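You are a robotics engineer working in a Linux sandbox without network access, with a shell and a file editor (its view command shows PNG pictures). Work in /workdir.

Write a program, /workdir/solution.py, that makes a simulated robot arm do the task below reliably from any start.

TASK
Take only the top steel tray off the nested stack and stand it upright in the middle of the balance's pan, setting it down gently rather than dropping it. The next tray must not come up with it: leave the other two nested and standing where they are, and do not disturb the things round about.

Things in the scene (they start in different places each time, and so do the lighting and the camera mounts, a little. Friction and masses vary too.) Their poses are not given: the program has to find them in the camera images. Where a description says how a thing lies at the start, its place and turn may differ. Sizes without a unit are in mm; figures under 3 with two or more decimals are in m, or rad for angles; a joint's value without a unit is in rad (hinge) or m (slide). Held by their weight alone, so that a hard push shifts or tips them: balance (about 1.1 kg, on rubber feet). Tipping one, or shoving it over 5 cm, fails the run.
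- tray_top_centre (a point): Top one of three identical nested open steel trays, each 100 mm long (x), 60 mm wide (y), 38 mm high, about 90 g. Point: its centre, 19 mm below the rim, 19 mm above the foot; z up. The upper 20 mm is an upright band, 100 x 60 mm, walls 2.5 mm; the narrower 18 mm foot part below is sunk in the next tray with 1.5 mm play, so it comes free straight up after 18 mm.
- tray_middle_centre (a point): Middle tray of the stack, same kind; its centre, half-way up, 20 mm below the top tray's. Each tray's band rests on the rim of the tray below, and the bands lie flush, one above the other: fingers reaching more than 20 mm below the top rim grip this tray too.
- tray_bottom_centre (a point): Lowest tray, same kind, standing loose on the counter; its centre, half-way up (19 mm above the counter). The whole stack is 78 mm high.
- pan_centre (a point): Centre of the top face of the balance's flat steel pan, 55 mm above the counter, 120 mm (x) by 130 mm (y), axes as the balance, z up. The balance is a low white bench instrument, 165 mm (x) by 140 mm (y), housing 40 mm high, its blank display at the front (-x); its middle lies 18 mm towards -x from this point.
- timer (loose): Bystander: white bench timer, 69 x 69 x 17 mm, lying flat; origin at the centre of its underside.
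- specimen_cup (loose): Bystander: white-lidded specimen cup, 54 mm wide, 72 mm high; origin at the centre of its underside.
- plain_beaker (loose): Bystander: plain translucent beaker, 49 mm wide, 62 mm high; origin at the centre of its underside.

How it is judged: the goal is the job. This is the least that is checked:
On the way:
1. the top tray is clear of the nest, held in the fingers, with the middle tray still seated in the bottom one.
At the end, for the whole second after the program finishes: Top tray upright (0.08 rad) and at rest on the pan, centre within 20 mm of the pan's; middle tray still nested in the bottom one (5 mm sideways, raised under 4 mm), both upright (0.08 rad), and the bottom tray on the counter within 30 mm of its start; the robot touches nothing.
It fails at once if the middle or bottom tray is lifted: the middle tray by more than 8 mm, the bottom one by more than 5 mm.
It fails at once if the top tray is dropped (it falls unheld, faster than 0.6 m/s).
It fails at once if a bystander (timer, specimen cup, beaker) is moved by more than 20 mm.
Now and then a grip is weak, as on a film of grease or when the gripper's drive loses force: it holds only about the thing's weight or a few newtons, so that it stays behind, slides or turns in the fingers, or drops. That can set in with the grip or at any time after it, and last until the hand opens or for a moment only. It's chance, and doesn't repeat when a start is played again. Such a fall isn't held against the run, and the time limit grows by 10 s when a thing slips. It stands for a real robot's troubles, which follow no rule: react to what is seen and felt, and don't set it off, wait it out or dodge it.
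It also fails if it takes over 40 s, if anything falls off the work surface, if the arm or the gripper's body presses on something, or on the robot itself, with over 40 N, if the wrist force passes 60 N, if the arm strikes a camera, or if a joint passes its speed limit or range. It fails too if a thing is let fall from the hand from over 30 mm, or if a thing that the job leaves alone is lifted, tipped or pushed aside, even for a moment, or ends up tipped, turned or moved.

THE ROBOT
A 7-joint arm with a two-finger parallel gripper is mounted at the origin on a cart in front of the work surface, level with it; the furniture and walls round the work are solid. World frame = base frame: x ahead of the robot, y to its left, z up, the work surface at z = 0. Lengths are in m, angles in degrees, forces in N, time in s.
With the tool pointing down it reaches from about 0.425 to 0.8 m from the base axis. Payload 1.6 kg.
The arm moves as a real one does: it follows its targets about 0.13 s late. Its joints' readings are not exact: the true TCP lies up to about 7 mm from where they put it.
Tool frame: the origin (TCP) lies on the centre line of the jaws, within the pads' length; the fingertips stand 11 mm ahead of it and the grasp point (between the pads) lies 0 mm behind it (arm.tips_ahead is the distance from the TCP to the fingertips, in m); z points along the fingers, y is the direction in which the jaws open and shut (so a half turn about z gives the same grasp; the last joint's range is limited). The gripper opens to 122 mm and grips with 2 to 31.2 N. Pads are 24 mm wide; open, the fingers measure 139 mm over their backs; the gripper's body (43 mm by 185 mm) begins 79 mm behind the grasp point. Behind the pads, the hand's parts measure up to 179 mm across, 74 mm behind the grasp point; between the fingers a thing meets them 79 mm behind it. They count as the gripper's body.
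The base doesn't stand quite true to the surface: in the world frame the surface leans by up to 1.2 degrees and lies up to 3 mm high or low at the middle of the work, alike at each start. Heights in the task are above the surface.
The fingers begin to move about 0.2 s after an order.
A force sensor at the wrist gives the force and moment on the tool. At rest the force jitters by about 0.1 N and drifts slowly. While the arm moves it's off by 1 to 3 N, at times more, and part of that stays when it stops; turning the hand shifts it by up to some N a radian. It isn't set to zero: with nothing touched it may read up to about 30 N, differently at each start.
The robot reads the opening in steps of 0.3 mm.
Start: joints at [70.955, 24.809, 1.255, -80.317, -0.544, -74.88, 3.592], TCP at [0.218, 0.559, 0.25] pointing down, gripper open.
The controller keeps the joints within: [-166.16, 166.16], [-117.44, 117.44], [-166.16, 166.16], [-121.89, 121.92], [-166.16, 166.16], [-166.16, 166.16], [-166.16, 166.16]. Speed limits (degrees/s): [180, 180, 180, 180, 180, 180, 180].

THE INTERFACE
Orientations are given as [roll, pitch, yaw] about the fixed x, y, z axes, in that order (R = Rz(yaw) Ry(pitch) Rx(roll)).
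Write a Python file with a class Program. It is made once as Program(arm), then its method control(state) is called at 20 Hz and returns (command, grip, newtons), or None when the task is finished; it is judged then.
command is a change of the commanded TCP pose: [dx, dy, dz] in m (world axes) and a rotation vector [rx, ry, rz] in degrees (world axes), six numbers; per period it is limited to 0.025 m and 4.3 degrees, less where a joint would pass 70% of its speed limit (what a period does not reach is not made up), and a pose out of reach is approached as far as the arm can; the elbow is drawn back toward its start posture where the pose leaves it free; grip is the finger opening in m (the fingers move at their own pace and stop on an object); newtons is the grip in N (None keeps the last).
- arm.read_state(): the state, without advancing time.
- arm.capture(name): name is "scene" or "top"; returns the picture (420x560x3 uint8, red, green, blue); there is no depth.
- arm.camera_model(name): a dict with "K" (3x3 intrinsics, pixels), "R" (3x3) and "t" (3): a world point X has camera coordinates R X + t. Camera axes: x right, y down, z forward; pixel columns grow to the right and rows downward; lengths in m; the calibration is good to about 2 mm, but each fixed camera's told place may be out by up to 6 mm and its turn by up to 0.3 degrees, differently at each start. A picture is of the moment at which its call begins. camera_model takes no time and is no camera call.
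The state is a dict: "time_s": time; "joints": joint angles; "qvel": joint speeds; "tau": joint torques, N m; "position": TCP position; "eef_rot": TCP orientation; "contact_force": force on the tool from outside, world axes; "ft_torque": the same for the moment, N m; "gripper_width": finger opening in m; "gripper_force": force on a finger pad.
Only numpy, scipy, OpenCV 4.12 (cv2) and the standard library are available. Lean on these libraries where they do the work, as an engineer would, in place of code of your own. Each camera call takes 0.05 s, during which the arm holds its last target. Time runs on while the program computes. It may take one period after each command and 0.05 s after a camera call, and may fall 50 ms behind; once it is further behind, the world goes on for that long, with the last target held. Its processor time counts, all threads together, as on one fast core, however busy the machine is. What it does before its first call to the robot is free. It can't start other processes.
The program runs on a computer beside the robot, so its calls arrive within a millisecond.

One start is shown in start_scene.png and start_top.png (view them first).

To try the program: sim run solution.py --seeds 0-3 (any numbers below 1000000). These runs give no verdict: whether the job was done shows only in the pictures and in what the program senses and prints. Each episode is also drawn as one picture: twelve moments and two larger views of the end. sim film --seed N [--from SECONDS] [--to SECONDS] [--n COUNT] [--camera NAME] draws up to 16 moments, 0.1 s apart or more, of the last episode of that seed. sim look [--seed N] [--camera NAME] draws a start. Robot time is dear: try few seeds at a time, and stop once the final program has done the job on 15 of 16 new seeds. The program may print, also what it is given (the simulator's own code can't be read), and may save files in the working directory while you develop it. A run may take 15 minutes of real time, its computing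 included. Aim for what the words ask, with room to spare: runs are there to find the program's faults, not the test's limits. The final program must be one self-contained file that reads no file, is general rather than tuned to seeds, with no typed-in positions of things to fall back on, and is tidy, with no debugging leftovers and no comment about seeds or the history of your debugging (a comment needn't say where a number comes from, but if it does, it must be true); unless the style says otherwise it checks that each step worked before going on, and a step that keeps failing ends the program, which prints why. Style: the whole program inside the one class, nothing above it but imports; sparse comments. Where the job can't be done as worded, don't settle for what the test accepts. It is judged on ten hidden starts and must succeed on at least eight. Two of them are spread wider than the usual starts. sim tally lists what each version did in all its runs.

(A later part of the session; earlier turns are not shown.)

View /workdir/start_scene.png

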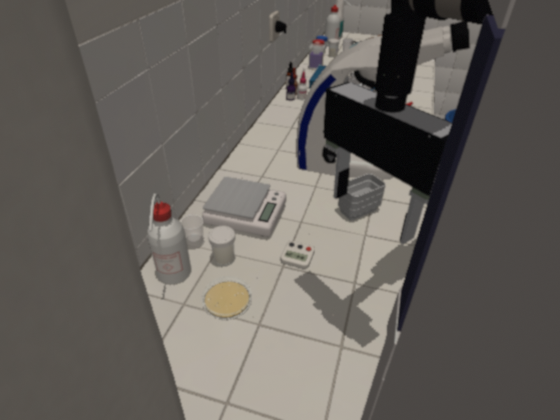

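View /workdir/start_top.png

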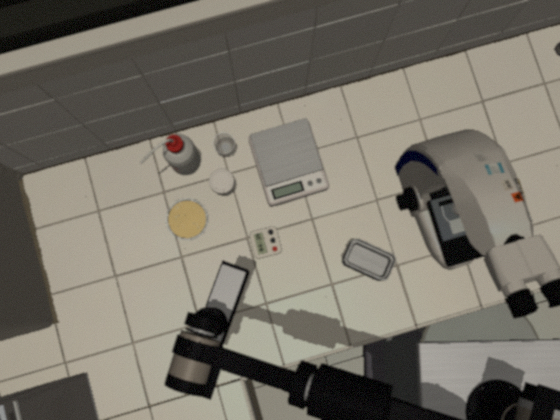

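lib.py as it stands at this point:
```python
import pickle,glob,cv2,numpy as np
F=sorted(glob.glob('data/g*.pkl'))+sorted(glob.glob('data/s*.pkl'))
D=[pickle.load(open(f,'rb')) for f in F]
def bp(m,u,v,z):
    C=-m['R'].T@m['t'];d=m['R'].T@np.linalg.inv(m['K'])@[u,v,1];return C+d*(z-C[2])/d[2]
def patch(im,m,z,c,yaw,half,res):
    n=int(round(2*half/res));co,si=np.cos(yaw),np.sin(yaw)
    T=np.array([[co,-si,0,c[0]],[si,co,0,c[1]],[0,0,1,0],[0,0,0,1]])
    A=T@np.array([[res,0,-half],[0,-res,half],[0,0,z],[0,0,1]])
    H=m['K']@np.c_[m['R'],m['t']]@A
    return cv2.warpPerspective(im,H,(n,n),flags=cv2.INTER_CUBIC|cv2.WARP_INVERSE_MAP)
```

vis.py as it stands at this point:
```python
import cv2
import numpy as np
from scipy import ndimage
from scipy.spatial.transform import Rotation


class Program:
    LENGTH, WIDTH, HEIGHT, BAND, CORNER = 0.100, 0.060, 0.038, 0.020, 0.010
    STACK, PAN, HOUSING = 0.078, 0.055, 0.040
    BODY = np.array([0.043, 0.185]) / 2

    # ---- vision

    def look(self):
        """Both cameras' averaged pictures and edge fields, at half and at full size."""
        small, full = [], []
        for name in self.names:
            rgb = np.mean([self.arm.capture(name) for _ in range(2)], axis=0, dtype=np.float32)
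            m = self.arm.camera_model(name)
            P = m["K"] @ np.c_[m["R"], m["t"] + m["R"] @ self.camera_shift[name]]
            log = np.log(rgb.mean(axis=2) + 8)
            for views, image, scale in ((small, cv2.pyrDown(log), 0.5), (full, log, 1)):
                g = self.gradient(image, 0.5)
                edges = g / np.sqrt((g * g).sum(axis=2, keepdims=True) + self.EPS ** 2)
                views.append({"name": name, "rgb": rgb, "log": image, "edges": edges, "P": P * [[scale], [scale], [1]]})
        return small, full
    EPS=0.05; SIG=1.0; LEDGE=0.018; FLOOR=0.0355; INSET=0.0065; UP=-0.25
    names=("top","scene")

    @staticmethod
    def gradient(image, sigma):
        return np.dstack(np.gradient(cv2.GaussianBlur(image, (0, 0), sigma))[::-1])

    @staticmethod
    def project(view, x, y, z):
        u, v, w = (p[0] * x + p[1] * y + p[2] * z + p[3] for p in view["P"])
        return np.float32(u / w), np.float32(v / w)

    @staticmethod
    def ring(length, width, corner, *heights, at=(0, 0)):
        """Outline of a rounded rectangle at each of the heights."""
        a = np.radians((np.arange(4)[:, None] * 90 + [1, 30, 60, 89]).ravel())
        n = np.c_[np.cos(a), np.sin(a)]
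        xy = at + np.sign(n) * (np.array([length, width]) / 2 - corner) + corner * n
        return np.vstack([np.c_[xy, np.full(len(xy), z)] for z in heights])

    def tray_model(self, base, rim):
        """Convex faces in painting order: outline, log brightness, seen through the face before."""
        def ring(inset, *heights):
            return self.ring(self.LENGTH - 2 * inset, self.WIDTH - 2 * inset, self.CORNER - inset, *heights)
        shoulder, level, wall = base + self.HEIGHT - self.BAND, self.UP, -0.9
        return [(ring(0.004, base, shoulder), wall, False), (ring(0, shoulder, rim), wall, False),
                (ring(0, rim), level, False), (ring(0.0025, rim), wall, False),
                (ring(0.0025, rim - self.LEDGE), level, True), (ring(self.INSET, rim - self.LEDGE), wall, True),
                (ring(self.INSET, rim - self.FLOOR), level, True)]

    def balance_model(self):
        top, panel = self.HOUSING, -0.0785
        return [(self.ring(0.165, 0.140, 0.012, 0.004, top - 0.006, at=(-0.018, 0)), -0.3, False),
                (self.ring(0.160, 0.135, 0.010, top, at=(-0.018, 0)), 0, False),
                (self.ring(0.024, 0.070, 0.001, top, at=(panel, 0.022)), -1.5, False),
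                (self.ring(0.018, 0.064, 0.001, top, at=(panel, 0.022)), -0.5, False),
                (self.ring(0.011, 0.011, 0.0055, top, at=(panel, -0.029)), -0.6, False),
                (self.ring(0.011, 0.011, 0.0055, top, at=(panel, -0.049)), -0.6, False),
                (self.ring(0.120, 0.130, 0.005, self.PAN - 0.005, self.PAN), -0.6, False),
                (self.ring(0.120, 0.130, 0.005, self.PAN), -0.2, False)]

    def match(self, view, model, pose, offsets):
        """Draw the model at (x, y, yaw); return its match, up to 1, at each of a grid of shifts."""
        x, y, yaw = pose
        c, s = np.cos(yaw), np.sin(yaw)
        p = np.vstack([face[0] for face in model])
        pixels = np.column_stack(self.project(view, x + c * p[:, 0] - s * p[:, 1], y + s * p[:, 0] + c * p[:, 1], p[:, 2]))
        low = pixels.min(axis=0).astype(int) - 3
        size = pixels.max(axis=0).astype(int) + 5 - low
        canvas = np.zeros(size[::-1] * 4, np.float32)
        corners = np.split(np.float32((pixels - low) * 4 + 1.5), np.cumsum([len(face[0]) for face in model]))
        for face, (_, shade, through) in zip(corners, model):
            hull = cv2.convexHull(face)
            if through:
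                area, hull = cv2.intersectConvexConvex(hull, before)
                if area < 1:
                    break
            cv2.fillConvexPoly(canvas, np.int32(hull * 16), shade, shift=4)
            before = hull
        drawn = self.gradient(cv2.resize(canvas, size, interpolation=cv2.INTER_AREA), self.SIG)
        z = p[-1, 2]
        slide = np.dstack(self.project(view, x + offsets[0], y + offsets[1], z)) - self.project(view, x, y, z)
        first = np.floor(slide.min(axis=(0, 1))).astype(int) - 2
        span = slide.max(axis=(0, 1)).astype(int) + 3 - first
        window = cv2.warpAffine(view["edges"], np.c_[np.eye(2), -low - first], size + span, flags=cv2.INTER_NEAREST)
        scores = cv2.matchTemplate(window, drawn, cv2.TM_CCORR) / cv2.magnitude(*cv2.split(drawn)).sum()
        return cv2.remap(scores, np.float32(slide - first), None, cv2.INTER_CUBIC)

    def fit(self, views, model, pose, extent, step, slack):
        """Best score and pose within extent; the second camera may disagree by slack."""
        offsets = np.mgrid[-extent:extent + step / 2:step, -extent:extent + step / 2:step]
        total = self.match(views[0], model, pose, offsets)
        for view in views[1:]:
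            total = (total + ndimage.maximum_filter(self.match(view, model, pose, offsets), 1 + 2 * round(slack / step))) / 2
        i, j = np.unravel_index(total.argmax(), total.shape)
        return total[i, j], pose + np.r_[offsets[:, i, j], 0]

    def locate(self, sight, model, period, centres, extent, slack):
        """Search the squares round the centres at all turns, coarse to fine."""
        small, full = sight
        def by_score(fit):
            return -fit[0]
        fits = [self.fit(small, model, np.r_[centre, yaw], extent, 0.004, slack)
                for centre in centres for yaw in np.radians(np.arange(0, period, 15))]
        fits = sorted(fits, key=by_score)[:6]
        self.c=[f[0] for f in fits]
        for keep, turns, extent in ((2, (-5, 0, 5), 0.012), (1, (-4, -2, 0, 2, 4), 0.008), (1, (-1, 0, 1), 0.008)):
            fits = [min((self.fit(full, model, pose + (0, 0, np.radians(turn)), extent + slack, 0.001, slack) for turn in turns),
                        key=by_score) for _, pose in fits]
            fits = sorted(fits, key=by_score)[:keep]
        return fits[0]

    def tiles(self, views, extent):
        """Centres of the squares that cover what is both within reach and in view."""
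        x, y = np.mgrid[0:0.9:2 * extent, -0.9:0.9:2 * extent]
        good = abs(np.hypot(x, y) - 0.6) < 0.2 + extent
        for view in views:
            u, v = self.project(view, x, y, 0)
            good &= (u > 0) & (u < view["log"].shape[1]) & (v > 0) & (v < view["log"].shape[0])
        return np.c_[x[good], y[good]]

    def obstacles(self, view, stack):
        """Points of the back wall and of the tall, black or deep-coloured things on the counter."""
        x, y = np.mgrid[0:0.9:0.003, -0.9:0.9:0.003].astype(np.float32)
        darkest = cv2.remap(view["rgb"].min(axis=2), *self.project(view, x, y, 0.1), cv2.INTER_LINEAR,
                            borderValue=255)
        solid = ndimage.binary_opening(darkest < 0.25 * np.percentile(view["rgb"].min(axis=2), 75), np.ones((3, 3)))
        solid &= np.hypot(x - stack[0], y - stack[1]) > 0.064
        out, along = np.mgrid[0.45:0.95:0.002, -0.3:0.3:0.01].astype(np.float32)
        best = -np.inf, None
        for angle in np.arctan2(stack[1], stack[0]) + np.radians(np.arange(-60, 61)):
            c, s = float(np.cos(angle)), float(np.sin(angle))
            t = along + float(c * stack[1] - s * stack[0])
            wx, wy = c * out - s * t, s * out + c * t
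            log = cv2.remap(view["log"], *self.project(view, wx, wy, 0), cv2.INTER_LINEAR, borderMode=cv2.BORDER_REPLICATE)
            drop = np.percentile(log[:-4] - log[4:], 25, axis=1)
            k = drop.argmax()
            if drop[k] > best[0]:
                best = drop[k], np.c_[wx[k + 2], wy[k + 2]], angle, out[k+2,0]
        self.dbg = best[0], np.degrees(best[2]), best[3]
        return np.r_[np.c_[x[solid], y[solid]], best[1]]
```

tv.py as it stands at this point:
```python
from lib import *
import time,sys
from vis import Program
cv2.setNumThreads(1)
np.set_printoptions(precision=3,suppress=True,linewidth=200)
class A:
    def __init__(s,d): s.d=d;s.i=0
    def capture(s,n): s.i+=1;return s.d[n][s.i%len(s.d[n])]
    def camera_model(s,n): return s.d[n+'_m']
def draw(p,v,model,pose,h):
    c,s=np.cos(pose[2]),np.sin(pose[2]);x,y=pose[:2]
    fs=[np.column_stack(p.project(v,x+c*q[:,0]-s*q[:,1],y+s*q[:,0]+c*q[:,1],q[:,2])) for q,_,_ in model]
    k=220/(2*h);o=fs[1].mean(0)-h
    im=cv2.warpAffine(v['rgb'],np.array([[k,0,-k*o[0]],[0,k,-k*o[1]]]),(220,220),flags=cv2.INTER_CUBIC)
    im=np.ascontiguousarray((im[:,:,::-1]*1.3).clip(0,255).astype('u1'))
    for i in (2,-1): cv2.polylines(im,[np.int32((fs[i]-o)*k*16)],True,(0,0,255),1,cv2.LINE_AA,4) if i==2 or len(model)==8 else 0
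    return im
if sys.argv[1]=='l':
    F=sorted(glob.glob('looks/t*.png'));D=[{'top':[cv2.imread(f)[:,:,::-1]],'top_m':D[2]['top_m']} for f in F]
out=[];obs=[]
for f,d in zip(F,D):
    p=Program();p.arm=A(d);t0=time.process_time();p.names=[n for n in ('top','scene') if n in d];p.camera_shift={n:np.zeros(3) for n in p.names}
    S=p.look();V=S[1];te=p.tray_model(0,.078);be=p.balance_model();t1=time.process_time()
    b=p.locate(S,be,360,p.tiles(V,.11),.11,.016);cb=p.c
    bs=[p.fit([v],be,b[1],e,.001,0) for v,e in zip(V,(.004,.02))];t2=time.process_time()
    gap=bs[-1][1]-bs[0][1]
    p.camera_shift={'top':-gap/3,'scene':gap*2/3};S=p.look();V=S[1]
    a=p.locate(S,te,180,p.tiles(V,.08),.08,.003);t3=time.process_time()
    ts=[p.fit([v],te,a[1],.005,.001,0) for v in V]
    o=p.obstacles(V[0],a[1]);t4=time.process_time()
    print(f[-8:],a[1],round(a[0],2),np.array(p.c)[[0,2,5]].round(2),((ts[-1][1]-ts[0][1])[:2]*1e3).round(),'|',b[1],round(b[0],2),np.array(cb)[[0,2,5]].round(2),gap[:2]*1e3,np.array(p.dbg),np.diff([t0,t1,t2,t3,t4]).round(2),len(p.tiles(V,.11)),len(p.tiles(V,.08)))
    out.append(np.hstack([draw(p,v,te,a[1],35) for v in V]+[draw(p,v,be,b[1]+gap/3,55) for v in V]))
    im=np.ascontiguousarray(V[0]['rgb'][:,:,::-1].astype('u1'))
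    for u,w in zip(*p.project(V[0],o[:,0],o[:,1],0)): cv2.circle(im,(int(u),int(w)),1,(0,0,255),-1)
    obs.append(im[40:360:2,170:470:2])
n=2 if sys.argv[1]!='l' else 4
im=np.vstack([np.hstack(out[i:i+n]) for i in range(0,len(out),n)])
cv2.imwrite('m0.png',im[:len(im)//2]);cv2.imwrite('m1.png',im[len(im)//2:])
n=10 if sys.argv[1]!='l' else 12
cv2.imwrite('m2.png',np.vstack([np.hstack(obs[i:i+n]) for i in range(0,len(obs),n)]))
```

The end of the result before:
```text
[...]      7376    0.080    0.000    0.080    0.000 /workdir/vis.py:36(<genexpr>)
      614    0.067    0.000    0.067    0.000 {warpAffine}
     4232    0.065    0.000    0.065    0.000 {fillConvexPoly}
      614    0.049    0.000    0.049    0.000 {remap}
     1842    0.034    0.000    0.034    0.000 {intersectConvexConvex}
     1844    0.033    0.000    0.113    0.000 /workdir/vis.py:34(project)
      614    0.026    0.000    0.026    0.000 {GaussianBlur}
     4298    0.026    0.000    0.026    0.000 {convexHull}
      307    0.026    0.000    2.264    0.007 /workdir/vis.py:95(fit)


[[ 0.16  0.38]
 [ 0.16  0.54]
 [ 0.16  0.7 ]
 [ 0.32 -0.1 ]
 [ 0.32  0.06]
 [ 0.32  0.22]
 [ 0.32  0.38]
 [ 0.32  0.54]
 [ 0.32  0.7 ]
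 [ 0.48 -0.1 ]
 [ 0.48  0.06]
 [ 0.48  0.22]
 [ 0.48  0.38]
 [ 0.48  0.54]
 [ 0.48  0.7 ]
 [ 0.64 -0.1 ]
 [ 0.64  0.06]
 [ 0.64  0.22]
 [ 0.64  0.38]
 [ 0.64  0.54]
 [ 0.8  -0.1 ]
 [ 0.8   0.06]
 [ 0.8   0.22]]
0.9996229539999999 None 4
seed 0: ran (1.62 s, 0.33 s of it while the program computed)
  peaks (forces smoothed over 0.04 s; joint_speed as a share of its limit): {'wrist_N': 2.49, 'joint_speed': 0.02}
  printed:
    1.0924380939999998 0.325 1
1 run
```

```bash
cd /workdir; python3 - <<'E'
s=open('vis.py').read()
a=s.index('    def locate(');b=s.index('    def tiles')
s=s[:a]+'''    def search(self, views, model, turns, centres, extent, slack):
        """The best few poses in the squares round the centres."""
        fits = [self.fit(views, model, np.r_[centre, yaw], extent, 0.003, slack)
                for centre in centres for yaw in np.radians(turns)]
        return sorted(fits, key=lambda fit: -fit[0])[:8]

    def refine(self, views, model, fits, slack):
        self.c=[f[0] for f in fits]
        for keep, turns, extent in ((2, (-5, 0, 5), 0.012), (1, (-4, -2, 0, 2, 4), 0.008), (1, (-1, 0, 1), 0.008)):
            fits = [max((self.fit(views, model, pose + (0, 0, turn), extent + slack, 0.001, slack)
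                         for turn in np.radians(turns)), key=lambda fit: fit[0]) for _, pose in fits]
            fits = sorted(fits, key=lambda fit: -fit[0])[:keep]
        return fits[0]

'''+s[b:]
open('vis.py','w').write(s)
s=open('tv.py').read()
s=s.replace("b=p.locate(S,be,360,p.tiles(V,.11),.11,.016)","b=p.refine(V,be,p.search(V[:1],be[2:6],range(0,360,10),p.tiles(V,.12),.12,0),.02)")
s=s.replace("a=p.locate(S,te,180,p.tiles(V,.08),.08,.003)","a=p.refine(V,te,p.search(S[0],te,range(0,180,15),p.tiles(V,.08),.08,.006),.005)")
s=s.replace("(.004,.02)","(.004,.025)")
open('tv.py','w').write(s)
E
cat > tune.py <<'E'
from lib import *
from vis import Program
cv2.setNumThreads(1)
class A:
    def __init__(s,d): s.d=d;s.i=0
    def capture(s,n): s.i+=1;return s.d[n][s.i%len(s.d[n])]
    def camera_model(s,n): return s.d[n+'_m']
P={0:[0.647,0.269,0.681],1:[0.575,0.322,1.571],2:[0.412,0.291,1.1],4:[0.541,0.355,0.908],5:[0.355,0.305,2.59],6:[0.347,0.3,2.793],7:[0.595,0.327,1.78]}
p=Program();p.camera_shift={n:np.zeros(3) for n in p.names};V={}
for i in P: p.arm=A(D[i]);V[i]=p.look()[1]
def sc():
    m=p.tray_model(0,.078);return np.mean([[p.fit([v],m,np.array(P[i]),.016,.0005,0)[0] for v in V[i]] for i in P],0).round(3)
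for k,vals in (('LEDGE',(.014,.016,.018,.02,.022)),('FLOOR',(.031,.033,.0355,.038)),('INSET',(.0055,.0065,.0075,.0085)),('CORNER',(.0086,.01,.012,.014))):
    r=[]
    for v in vals: setattr(p,k,v);r.append(sc());print(k,v,r[-1])
    setattr(p,k,vals[np.argmax(np.sum(r,1))])
E
export OMP_NUM_THREADS=1; python3 tune.py & python3 tv.py d > o1.txt; wait; cat o1.txt;  python3 tv.py l | cut -c1-190
```

View /workdir/m0.png

View /workdir/m1.png

```text
LEDGE 0.014 [0.781 0.745]
LEDGE 0.016 [0.794 0.763]
LEDGE 0.018 [0.798 0.767]
LEDGE 0.02 [0.793 0.759]
LEDGE 0.022 [0.784 0.744]
FLOOR 0.031 [0.779 0.761]
FLOOR 0.033 [0.788 0.766]
FLOOR 0.0355 [0.798 0.767]
FLOOR 0.038 [0.805 0.763]
INSET 0.0055 [0.761 0.767]
INSET 0.0065 [0.805 0.763]
INSET 0.0075 [0.817 0.758]
INSET 0.0085 [0.81  0.752]
CORNER 0.0086 [0.805 0.752]
CORNER 0.01 [0.817 0.758]
CORNER 0.012 [0.832 0.765]
CORNER 0.014 [0.837 0.769]
_936.pkl [0.648 0.27  0.663] 0.74 [0.79 0.62 0.51] [ 1. -3.] | [ 0.453  0.357 -0.052] 0.65 [0.5  0.48 0.43] [4. 3.] [ 0.824 14.62   0.782] [0.1  4.41 2.95 0.22] 14 25
_937.pkl [0.574 0.323 1.571] 0.87 [0.83 0.66 0.48] [ 1. -5.] | [0.389 0.317 6.021] 0.72 [0.61 0.49 0.45] [ 0. 12.] [ 0.829 15.367  0.786] [0.07 4.19 2.73 0.22] 14 25
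_933.pkl [0.411 0.29  1.1  ] 0.71 [0.68 0.55 0.4 ] [2. 3.] | [0.615 0.358 0.175] 0.69 [0.69 0.49 0.43] [-13.   3.] [ 0.723 15.207  0.784] [0.06 3.12 2.29 0.23] 12 23
_938.pkl [0.386 0.369 0.332] 0.56 [0.52 0.43 0.38] [1. 6.] | [0.61  0.287 5.917] 0.7 [0.78 0.51 0.48] [-15.  16.] [ 0.935 14.71   0.786] [0.06 4.17 2.95 0.24] 13 25
_969.pkl [0.542 0.356 0.908] 0.85 [0.79 0.57 0.44] [ 0. -4.] | [0.343 0.386 5.917] 0.69 [0.72 0.46 0.44] [6. 3.] [ 0.832 15.298  0.786] [0.08 4.   2.58 0.24] 12 23
_966.pkl [0.355 0.306 2.601] 0.7 [0.63 0.55 0.45] [ 0. -2.] | [0.461 0.484 6.021] 0.72 [0.56 0.5  0.45] [5. 1.] [ 0.908 14.76   0.778] [0.07 3.86 2.41 0.26] 12 23
_972.pkl [0.347 0.299 2.793] 0.69 [0.7  0.63 0.46] [0. 2.] | [0.538 0.459 6.161] 0.67 [0.67 0.5  0.42] [4. 3.] [ 0.705 15.751  0.79 ] [0.06 4.32 2.78 0.23] 14 25
_975.pkl [0.595 0.327 1.78 ] 0.87 [0.86 0.68 0.45] [ 0. -6.] | [0.283 0.338 0.262] 0.6 [0.52 0.49 0.47] [-11.  14.] [ 0.903 14.792  0.786] [0.07 4.15 2.95 0.25] 13 25
s106.pkl [0.502 0.31  2.95 ] 0.52 [0.48 0.47 0.4 ] [4. 0.] | [0.339 0.286 6.039] 0.66 [0.59 0.52 0.49] [5. 5.] [ 0.41  14.697  0.78 ] [0.07 3.9  2.59 0.21] 12 23
s110.pkl [0.502 0.408 2.391] 0.55 [0.52 0.47 0.42] [ 0. -4.] | [0.333 0.354 0.157] 0.48 [0.56 0.49 0.43] [7. 9.] [ 0.851 15.102  0.778] [0.06 3.53 2.54 0.24] 12 23
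s111.pkl [0.337 0.347 1.588] 0.53 [0.54 0.45 0.44] [-6.  0.] | [0.523 0.369 0.384] 0.58 [0.66 0.51 0.44] [-4.  6.] [ 0.302 14.838  0.778] [0.07 3.59 2.58 0.24] 12 23
s123.pkl [ 0.553  0.284 -0.105] 0.54 [0.6  0.54 0.48] [3. 4.] | [0.323 0.339 6.109] 0.59 [0.72 0.5  0.46] [-9. -1.] [ 0.827 15.183  0.79 ] [0.07 3.93 2.86 0.25] 14 25
s128.pkl [0.43  0.475 2.496] 0.64 [0.69 0.52 0.45] [-7. -6.] | [0.312 0.361 0.279] 0.6 [0.58 0.53 0.46] [-5. 12.] [ 0.699 14.847  0.782] [0.06 4.25 2.78 0.24] 14 25
s129.pkl [0.507 0.281 0.332] 0.69 [0.75 0.61 0.44] [ 5. -4.] | [0.489 0.395 1.815] 0.29 [0.56 0.51 0.46] [-2. -1.] [ 0.957 14.997  0.784] [0.07 3.71 2.46 0.23] 12 23
s132.pkl [0.559 0.356 0.419] 0.72 [0.68 0.65 0.51] [ 3. -5.] | [0.372 0.378 0.367] 0.66 [0.71 0.57 0.48] [-9.  8.] [ 0.5   15.491  0.786] [0.06 4.71 2.91 0.23] 14 25
s135.pkl [0.396 0.394 2.339] 0.57 [0.53 0.45 0.42] [0. 6.] | [0.627 0.295 0.017] 0.63 [0.66 0.54 0.52] [ 0. 13.] [ 0.744 14.855  0.782] [0.07 4.41 2.63 0.24] 14 25
s140.pkl [0.451 0.353 0.401] 0.66 [0.68 0.54 0.43] [-2.  5.] | [0.51  0.492 6.056] 0.62 [0.66 0.47 0.44] [ 8. -1.] [ 0.847 15.05   0.786] [0.06 3.98 2.59 0.24] 12 23
s141.pkl [ 0.473  0.412 -0.157] 0.62 [0.7  0.55 0.43] [ 0. -4.] | [0.315 0.349 6.126] 0.52 [0.66 0.63 0.42] [ 4. 15.] [ 0.853 15.057  0.782] [0.06 3.46 2.39 0.2 ] 12 23
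s144.pkl [0.65  0.274 0.332] 0.77 [0.74 0.58 0.44] [-1. -6.] | [0.329 0.347 0.262] 0.69 [0.51 0.5  0.46] [ 9. 17.] [ 0.754 14.857  0.78 ] [0.05 3.9  2.57 0.23] 13 25
s146.pkl [0.354 0.283 1.292] 0.43 [0.51 0.46 0.42] [-6. -6.] | [0.517 0.309 4.922] 0.3 [0.51 0.47 0.43] [ 22. -10.] [ 0.772 15.64   0.794] [0.06 4.48 2.72 0.26] 12 23
t100.png [0.379 0.427 0.384] 0.68 [0.62 0.51 0.45] [0. 0.] | [0.587 0.366 0.332] 0.6 [0.49 0.44 0.41] [0. 0.] [ 0.815 14.408  0.794] [0.05 2.79 1.2  0.26] 13 24
t101.png [0.544 0.429 2.635] 0.66 [0.73 0.57 0.49] [0. 0.] | [0.316 0.36  6.161] 0.57 [0.53 0.48 0.44] [0. 0.] [ 0.824 13.259  0.778] [0.05 2.7  1.   0.2 ] 13 24
t102.png [0.459 0.267 0.384] 0.71 [0.64 0.56 0.47] [0. 0.] | [0.647 0.325 0.087] 0.59 [0.46 0.42 0.42] [0. 0.] [ 0.783 17.187  0.814] [0.03 2.79 1.34 0.23] 13 24
t103.png [0.51  0.374 1.431] 0.77 [0.74 0.56 0.48] [0. 0.] | [0.31  0.397 0.14 ] 0.67 [0.57 0.47 0.44] [0. 0.] [ 0.937 15.254  0.786] [0.04 3.06 0.94 0.18] 13 24
t104.png [0.366 0.265 0.628] 0.82 [0.79 0.49 0.46] [0. 0.] | [ 0.584  0.399 -0.052] 0.73 [0.57 0.5  0.43] [0. 0.] [ 0.835 15.906  0.812] [0.03 2.91 1.33 0.23] 13 24
t105.png [0.413 0.332 0.908] 0.8 [0.74 0.5  0.46] [0. 0.] | [0.63  0.329 0.07 ] 0.73 [0.6  0.48 0.45] [0. 0.] [ 0.97  16.795  0.814] [0.04 2.91 1.26 0.22] 13 24
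t106.png [0.28  0.614 2.758] 0.64 [0.52 0.52 0.49] [0. 0.] | [0.338 0.326 6.021] 0.66 [0.57 0.56 0.46] [0. 0.] [ 0.418 13.486  0.778] [0.04 2.67 1.19 0.23] 13 24
t107.png [0.279 0.579 2.81 ] 0.62 [0.54 0.5  0.47] [0. 0.] | [0.531 0.36  0.401] 0.64 [0.6  0.48 0.44] [0. 0.] [ 0.892 16.272  0.794] [0.04 2.67 1.38 0.24] 13 24
t108.png [ 0.555  0.548 -0.   ] 0.37 [0.52 0.49 0.47] [0. 0.] | [0.568 0.378 0.297] 0.72 [0.51 0.48 0.45] [0. 0.] [ 0.865 13.636  0.792] [0.04 3.04 1.21 0.2 ] 13 24
t109.png [0.529 0.313 2.827] 0.78 [0.76 0.53 0.48] [0. 0.] | [0.293 0.356 0.   ] 0.6 [0.64 0.48 0.42] [0. 0.] [ 0.793 13.612  0.772] [0.04 2.94 1.27 0.22] 13 24
t110.png [0.506 0.424 2.391] 0.62 [0.56 0.48 0.46] [0. 0.] | [0.338 0.379 0.14 ] 0.53 [0.51 0.48 0.43] [0. 0.] [ 0.803 13.961  0.776] [0.04 3.01 1.27 0.23] 13 24
t111.png [0.266 0.566 2.793] 0.6 [0.59 0.48 0.46] [0. 0.] | [0.525 0.373 0.384] 0.54 [0.67 0.52 0.46] [0. 0.] [ 0.264 16.828  0.794] [0.03 2.77 1.25 0.23] 13 24
t112.png [0.449 0.426 2.199] 0.6 [0.65 0.52 0.5 ] [0. 0.] | [0.585 0.29  6.109] 0.7 [0.61 0.48 0.42] [0. 0.] [ 0.793 16.494  0.784] [0.04 3.04 1.29 0.2 ] 13 24
t113.png [0.381 0.273 0.052] 0.63 [0.7  0.53 0.46] [0. 0.] | [0.507 0.389 5.986] 0.66 [0.56 0.47 0.42] [0. 0.] [ 0.932 13.623  0.802] [0.04 2.76 1.23 0.2 ] 13 24
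t114.png [0.628 0.355 0.873] 0.86 [0.79 0.51 0.48] [0. 0.] | [0.394 0.37  0.017] 0.67 [0.74 0.46 0.44] [0. 0.] [ 0.883 14.479  0.798] [0.04 2.79 1.14 0.23] 13 24
t115.png [0.459 0.408 2.845] 0.7 [0.76 0.59 0.48] [0. 0.] | [0.363 0.292 6.213] 0.72 [0.66 0.51 0.44] [0. 0.] [ 0.835 15.634  0.792] [0.04 3.06 1.27 0.22] 13 24
t116.png [0.398 0.362 0.105] 0.77 [0.75 0.69 0.46] [0. 0.] | [0.576 0.341 0.017] 0.7 [0.64 0.47 0.41] [0. 0.] [ 0.808 13.288  0.784] [0.04 3.   1.28 0.23] 13 24
t117.png [0.287 0.581 2.758] 0.59 [0.58 0.51 0.49] [0. 0.] | [ 0.623  0.357 -0.105] 0.58 [0.62 0.51 0.45] [0. 0.] [ 0.449 13.712  0.788] [0.04 3.37 1.37 0.2 ] 13 24
t118.png [0.538 0.457 1.85 ] 0.74 [0.78 0.57 0.54] [0. 0.] | [0.392 0.461 0.332] 0.65 [0.68 0.48 0.42] [0. 0.] [ 0.833 14.346  0.784] [0.04 2.49 1.32 0.18] 13 24
t119.png [0.414 0.369 2.862] 0.68 [0.75 0.54 0.49] [0. 0.] | [0.617 0.311 5.917] 0.71 [0.68 0.47 0.44] [0. 0.] [ 0.92  16.711  0.806] [0.04 2.76 1.35 0.26] 13 24
t120.png [0.319 0.35  0.89 ] 0.78 [0.76 0.53 0.49] [0. 0.] | [0.62  0.398 6.196] 0.67 [0.57 0.49 0.45] [0. 0.] [ 0.928 15.653  0.816] [0.05 2.88 1.01 0.19] 13 24
t121.png [0.387 0.393 0.14 ] 0.6 [0.56 0.48 0.47] [0. 0.] | [0.422 0.387 3.037] 0.33 [0.47 0.46 0.45] [0. 0.] [ 0.547 15.441  0.794] [0.04 2.56 1.07 0.22] 13 24
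t122.png [0.296 0.594 2.81 ] 0.65 [0.71 0.49 0.45] [0. 0.] | [0.536 0.423 5.969] 0.71 [0.6  0.58 0.44] [0. 0.] [ 0.764 16.512  0.824] [0.06 2.69 1.23 0.27] 13 24
t123.png [ 0.573  0.298 -0.105] 0.47 [0.59 0.59 0.5 ] [0. 0.] | [0.342 0.353 6.056] 0.55 [0.66 0.48 0.44] [0. 0.] [ 0.739 14.478  0.808] [0.05 3.   1.26 0.23] 13 24
t124.png [0.591 0.331 1.396] 0.83 [0.86 0.54 0.47] [0. 0.] | [0.382 0.287 0.087] 0.65 [0.52 0.49 0.45] [0. 0.] [ 0.923 16.252  0.778] [0.05 3.1  1.39 0.26] 13 24
t125.png [0.444 0.334 1.344] 0.69 [0.73 0.52 0.44] [0. 0.] | [0.503 0.502 0.279] 0.67 [0.54 0.46 0.42] [0. 0.] [ 0.746 14.952  0.81 ] [0.04 3.01 1.28 0.24] 13 24
t126.png [0.391 0.471 2.775] 0.52 [0.61 0.49 0.45] [0. 0.] | [0.563 0.38  0.367] 0.69 [0.62 0.48 0.44] [0. 0.] [ 0.887 16.302  0.824] [0.05 2.36 0.91 0.18] 13 24
t127.png [0.289 0.578 2.793] 0.64 [0.71 0.49 0.45] [0. 0.] | [0.602 0.407 0.244] 0.71 [0.61 0.5  0.45] [0. 0.] [ 0.734 15.435  0.81 ] [0.04 2.38 1.41 0.25] 13 24
t128.png [0.462 0.494 2.566] 0.57 [0.7  0.49 0.48] [0. 0.] | [0.343 0.381 0.314] 0.61 [0.56 0.47 0.44] [0. 0.] [ 0.624 16.917  0.828] [0.05 3.13 1.37 0.26] 13 24
t129.png [0.503 0.301 0.314] 0.79 [0.85 0.72 0.58] [0. 0.] | [0.28  0.371 6.161] 0.58 [0.55 0.5  0.47] [0. 0.] [ 0.858 13.897  0.78 ] [0.05 2.93 0.95 0.2 ] 13 24
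t130.png [0.539 0.354 2.758] 0.71 [0.64 0.57 0.49] [0. 0.] | [0.368 0.328 0.035] 0.62 [0.76 0.47 0.43] [0. 0.] [ 0.938 16.296  0.83 ] [0.04 2.42 0.96 0.19] 13 24
t131.png [0.42 0.36 2.74] 0.63 [0.71 0.54 0.48] [0. 0.] | [0.604 0.412 0.035] 0.53 [0.51 0.46 0.44] [0. 0.] [ 0.91  13.601  0.798] [0.04 2.25 1.11 0.24] 13 24
t132.png [0.574 0.386 0.401] 0.68 [0.59 0.56 0.5 ] [0. 0.] | [0.388 0.417 0.349] 0.62 [0.69 0.45 0.43] [0. 0.] [ 0.617 12.92   0.8  ] [0.05 2.58 1.1  0.21] 13 24
t133.png [0.273 0.577 2.793] 0.6 [0.67 0.5  0.47] [0. 0.] | [0.535 0.356 0.332] 0.62 [0.62 0.49 0.43] [0. 0.] [ 0.528 15.679  0.79 ] [0.04 2.53 1.11 0.24] 13 24
t134.png [0.453 0.358 2.304] 0.59 [0.71 0.5  0.46] [0. 0.] | [0.305 0.323 0.14 ] 0.66 [0.66 0.48 0.43] [0. 0.] [ 0.631 15.319  0.782] [0.05 2.88 1.06 0.19] 13 24
t135.png [0.307 0.584 2.758] 0.64 [0.53 0.5  0.46] [0. 0.] | [ 0.651  0.312 -0.017] 0.62 [0.61 0.55 0.48] [0. 0.] [ 0.729 14.27   0.806] [0.04 2.37 1.02 0.18] 13 24
t136.png [0.384 0.314 1.99 ] 0.6 [0.69 0.56 0.49] [0. 0.] | [0.51  0.463 6.039] 0.64 [0.55 0.5  0.43] [0. 0.] [ 0.825 13.273  0.794] [0.04 2.35 1.13 0.2 ] 13 24
t137.png [0.377 0.403 1.937] 0.66 [0.59 0.51 0.49] [0. 0.] | [0.546 0.351 6.178] 0.7 [0.59 0.57 0.48] [0. 0.] [ 0.932 15.909  0.814] [0.04 2.36 1.01 0.22] 13 24
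t138.png [0.368 0.426 2.025] 0.59 [0.6  0.5  0.45] [0. 0.] | [0.581 0.417 6.021] 0.7 [0.47 0.45 0.43] [0. 0.] [ 0.571 14.178  0.782] [0.05 2.55 1.03 0.21] 13 24
t139.png [0.43  0.386 0.681] 0.62 [0.69 0.55 0.49] [0. 0.] | [0.597 0.345 6.039] 0.73 [0.54 0.52 0.46] [0. 0.] [ 0.737 13.914  0.768] [0.04 2.33 1.09 0.21] 13 24
t140.png [0.464 0.387 0.384] 0.73 [0.68 0.58 0.5 ] [0. 0.] | [0.528 0.526 6.056] 0.65 [0.62 0.46 0.45] [0. 0.] [ 0.827 14.83   0.808] [0.05 2.28 1.07 0.21] 13 24
t141.png [0.467 0.445 3.019] 0.61 [0.64 0.53 0.5 ] [0. 0.] | [0.311 0.388 6.126] 0.46 [0.65 0.43 0.42] [0. 0.] [ 0.848 14.618  0.782] [0.04 2.28 0.94 0.18] 13 24
t142.png [0.49  0.544 1.902] 0.75 [0.76 0.51 0.48] [0. 0.] | [0.45  0.342 6.091] 0.69 [0.73 0.48 0.45] [0. 0.] [ 0.829 13.99   0.786] [0.04 2.15 1.21 0.26] 13 24
t143.png [0.288 0.579 2.81 ] 0.62 [0.5  0.49 0.45] [0. 0.] | [0.551 0.422 5.986] 0.63 [0.51 0.45 0.42] [0. 0.] [ 0.593 15.554  0.808] [0.05 3.18 1.36 0.25] 13 24
t144.png [0.665 0.302 0.332] 0.83 [0.78 0.7  0.49] [0. 0.] | [0.35  0.375 0.279] 0.65 [0.49 0.46 0.43] [0. 0.] [ 0.699 16.424  0.806] [0.05 3.13 1.24 0.23] 13 24
t145.png [0.382 0.393 1.798] 0.67 [0.76 0.55 0.5 ] [0. 0.] | [0.642 0.349 0.192] 0.7 [0.66 0.47 0.43] [0. 0.] [ 0.871 13.813  0.812] [0.05 2.59 0.97 0.19] 13 24
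t146.png [0.366 0.3   1.326] 0.62 [0.69 0.55 0.52] [0. 0.] | [0.533 0.326 4.957] 0.38 [0.46 0.45 0.42] [0. 0.] [ 0.852 16.341  0.806] [0.04 2.36 0.97 0.22] 13 24
t147.png [ 0.624  0.34  -0.07 ] 0.84 [0.82 0.6  0.5 ] [0. 0.] | [0.421 0.421 0.192] 0.66 [0.7  0.56 0.45] [0. 0.] [ 0.827 15.585  0.796] [0.04 2.48 0.9  0.18] 13 24
```

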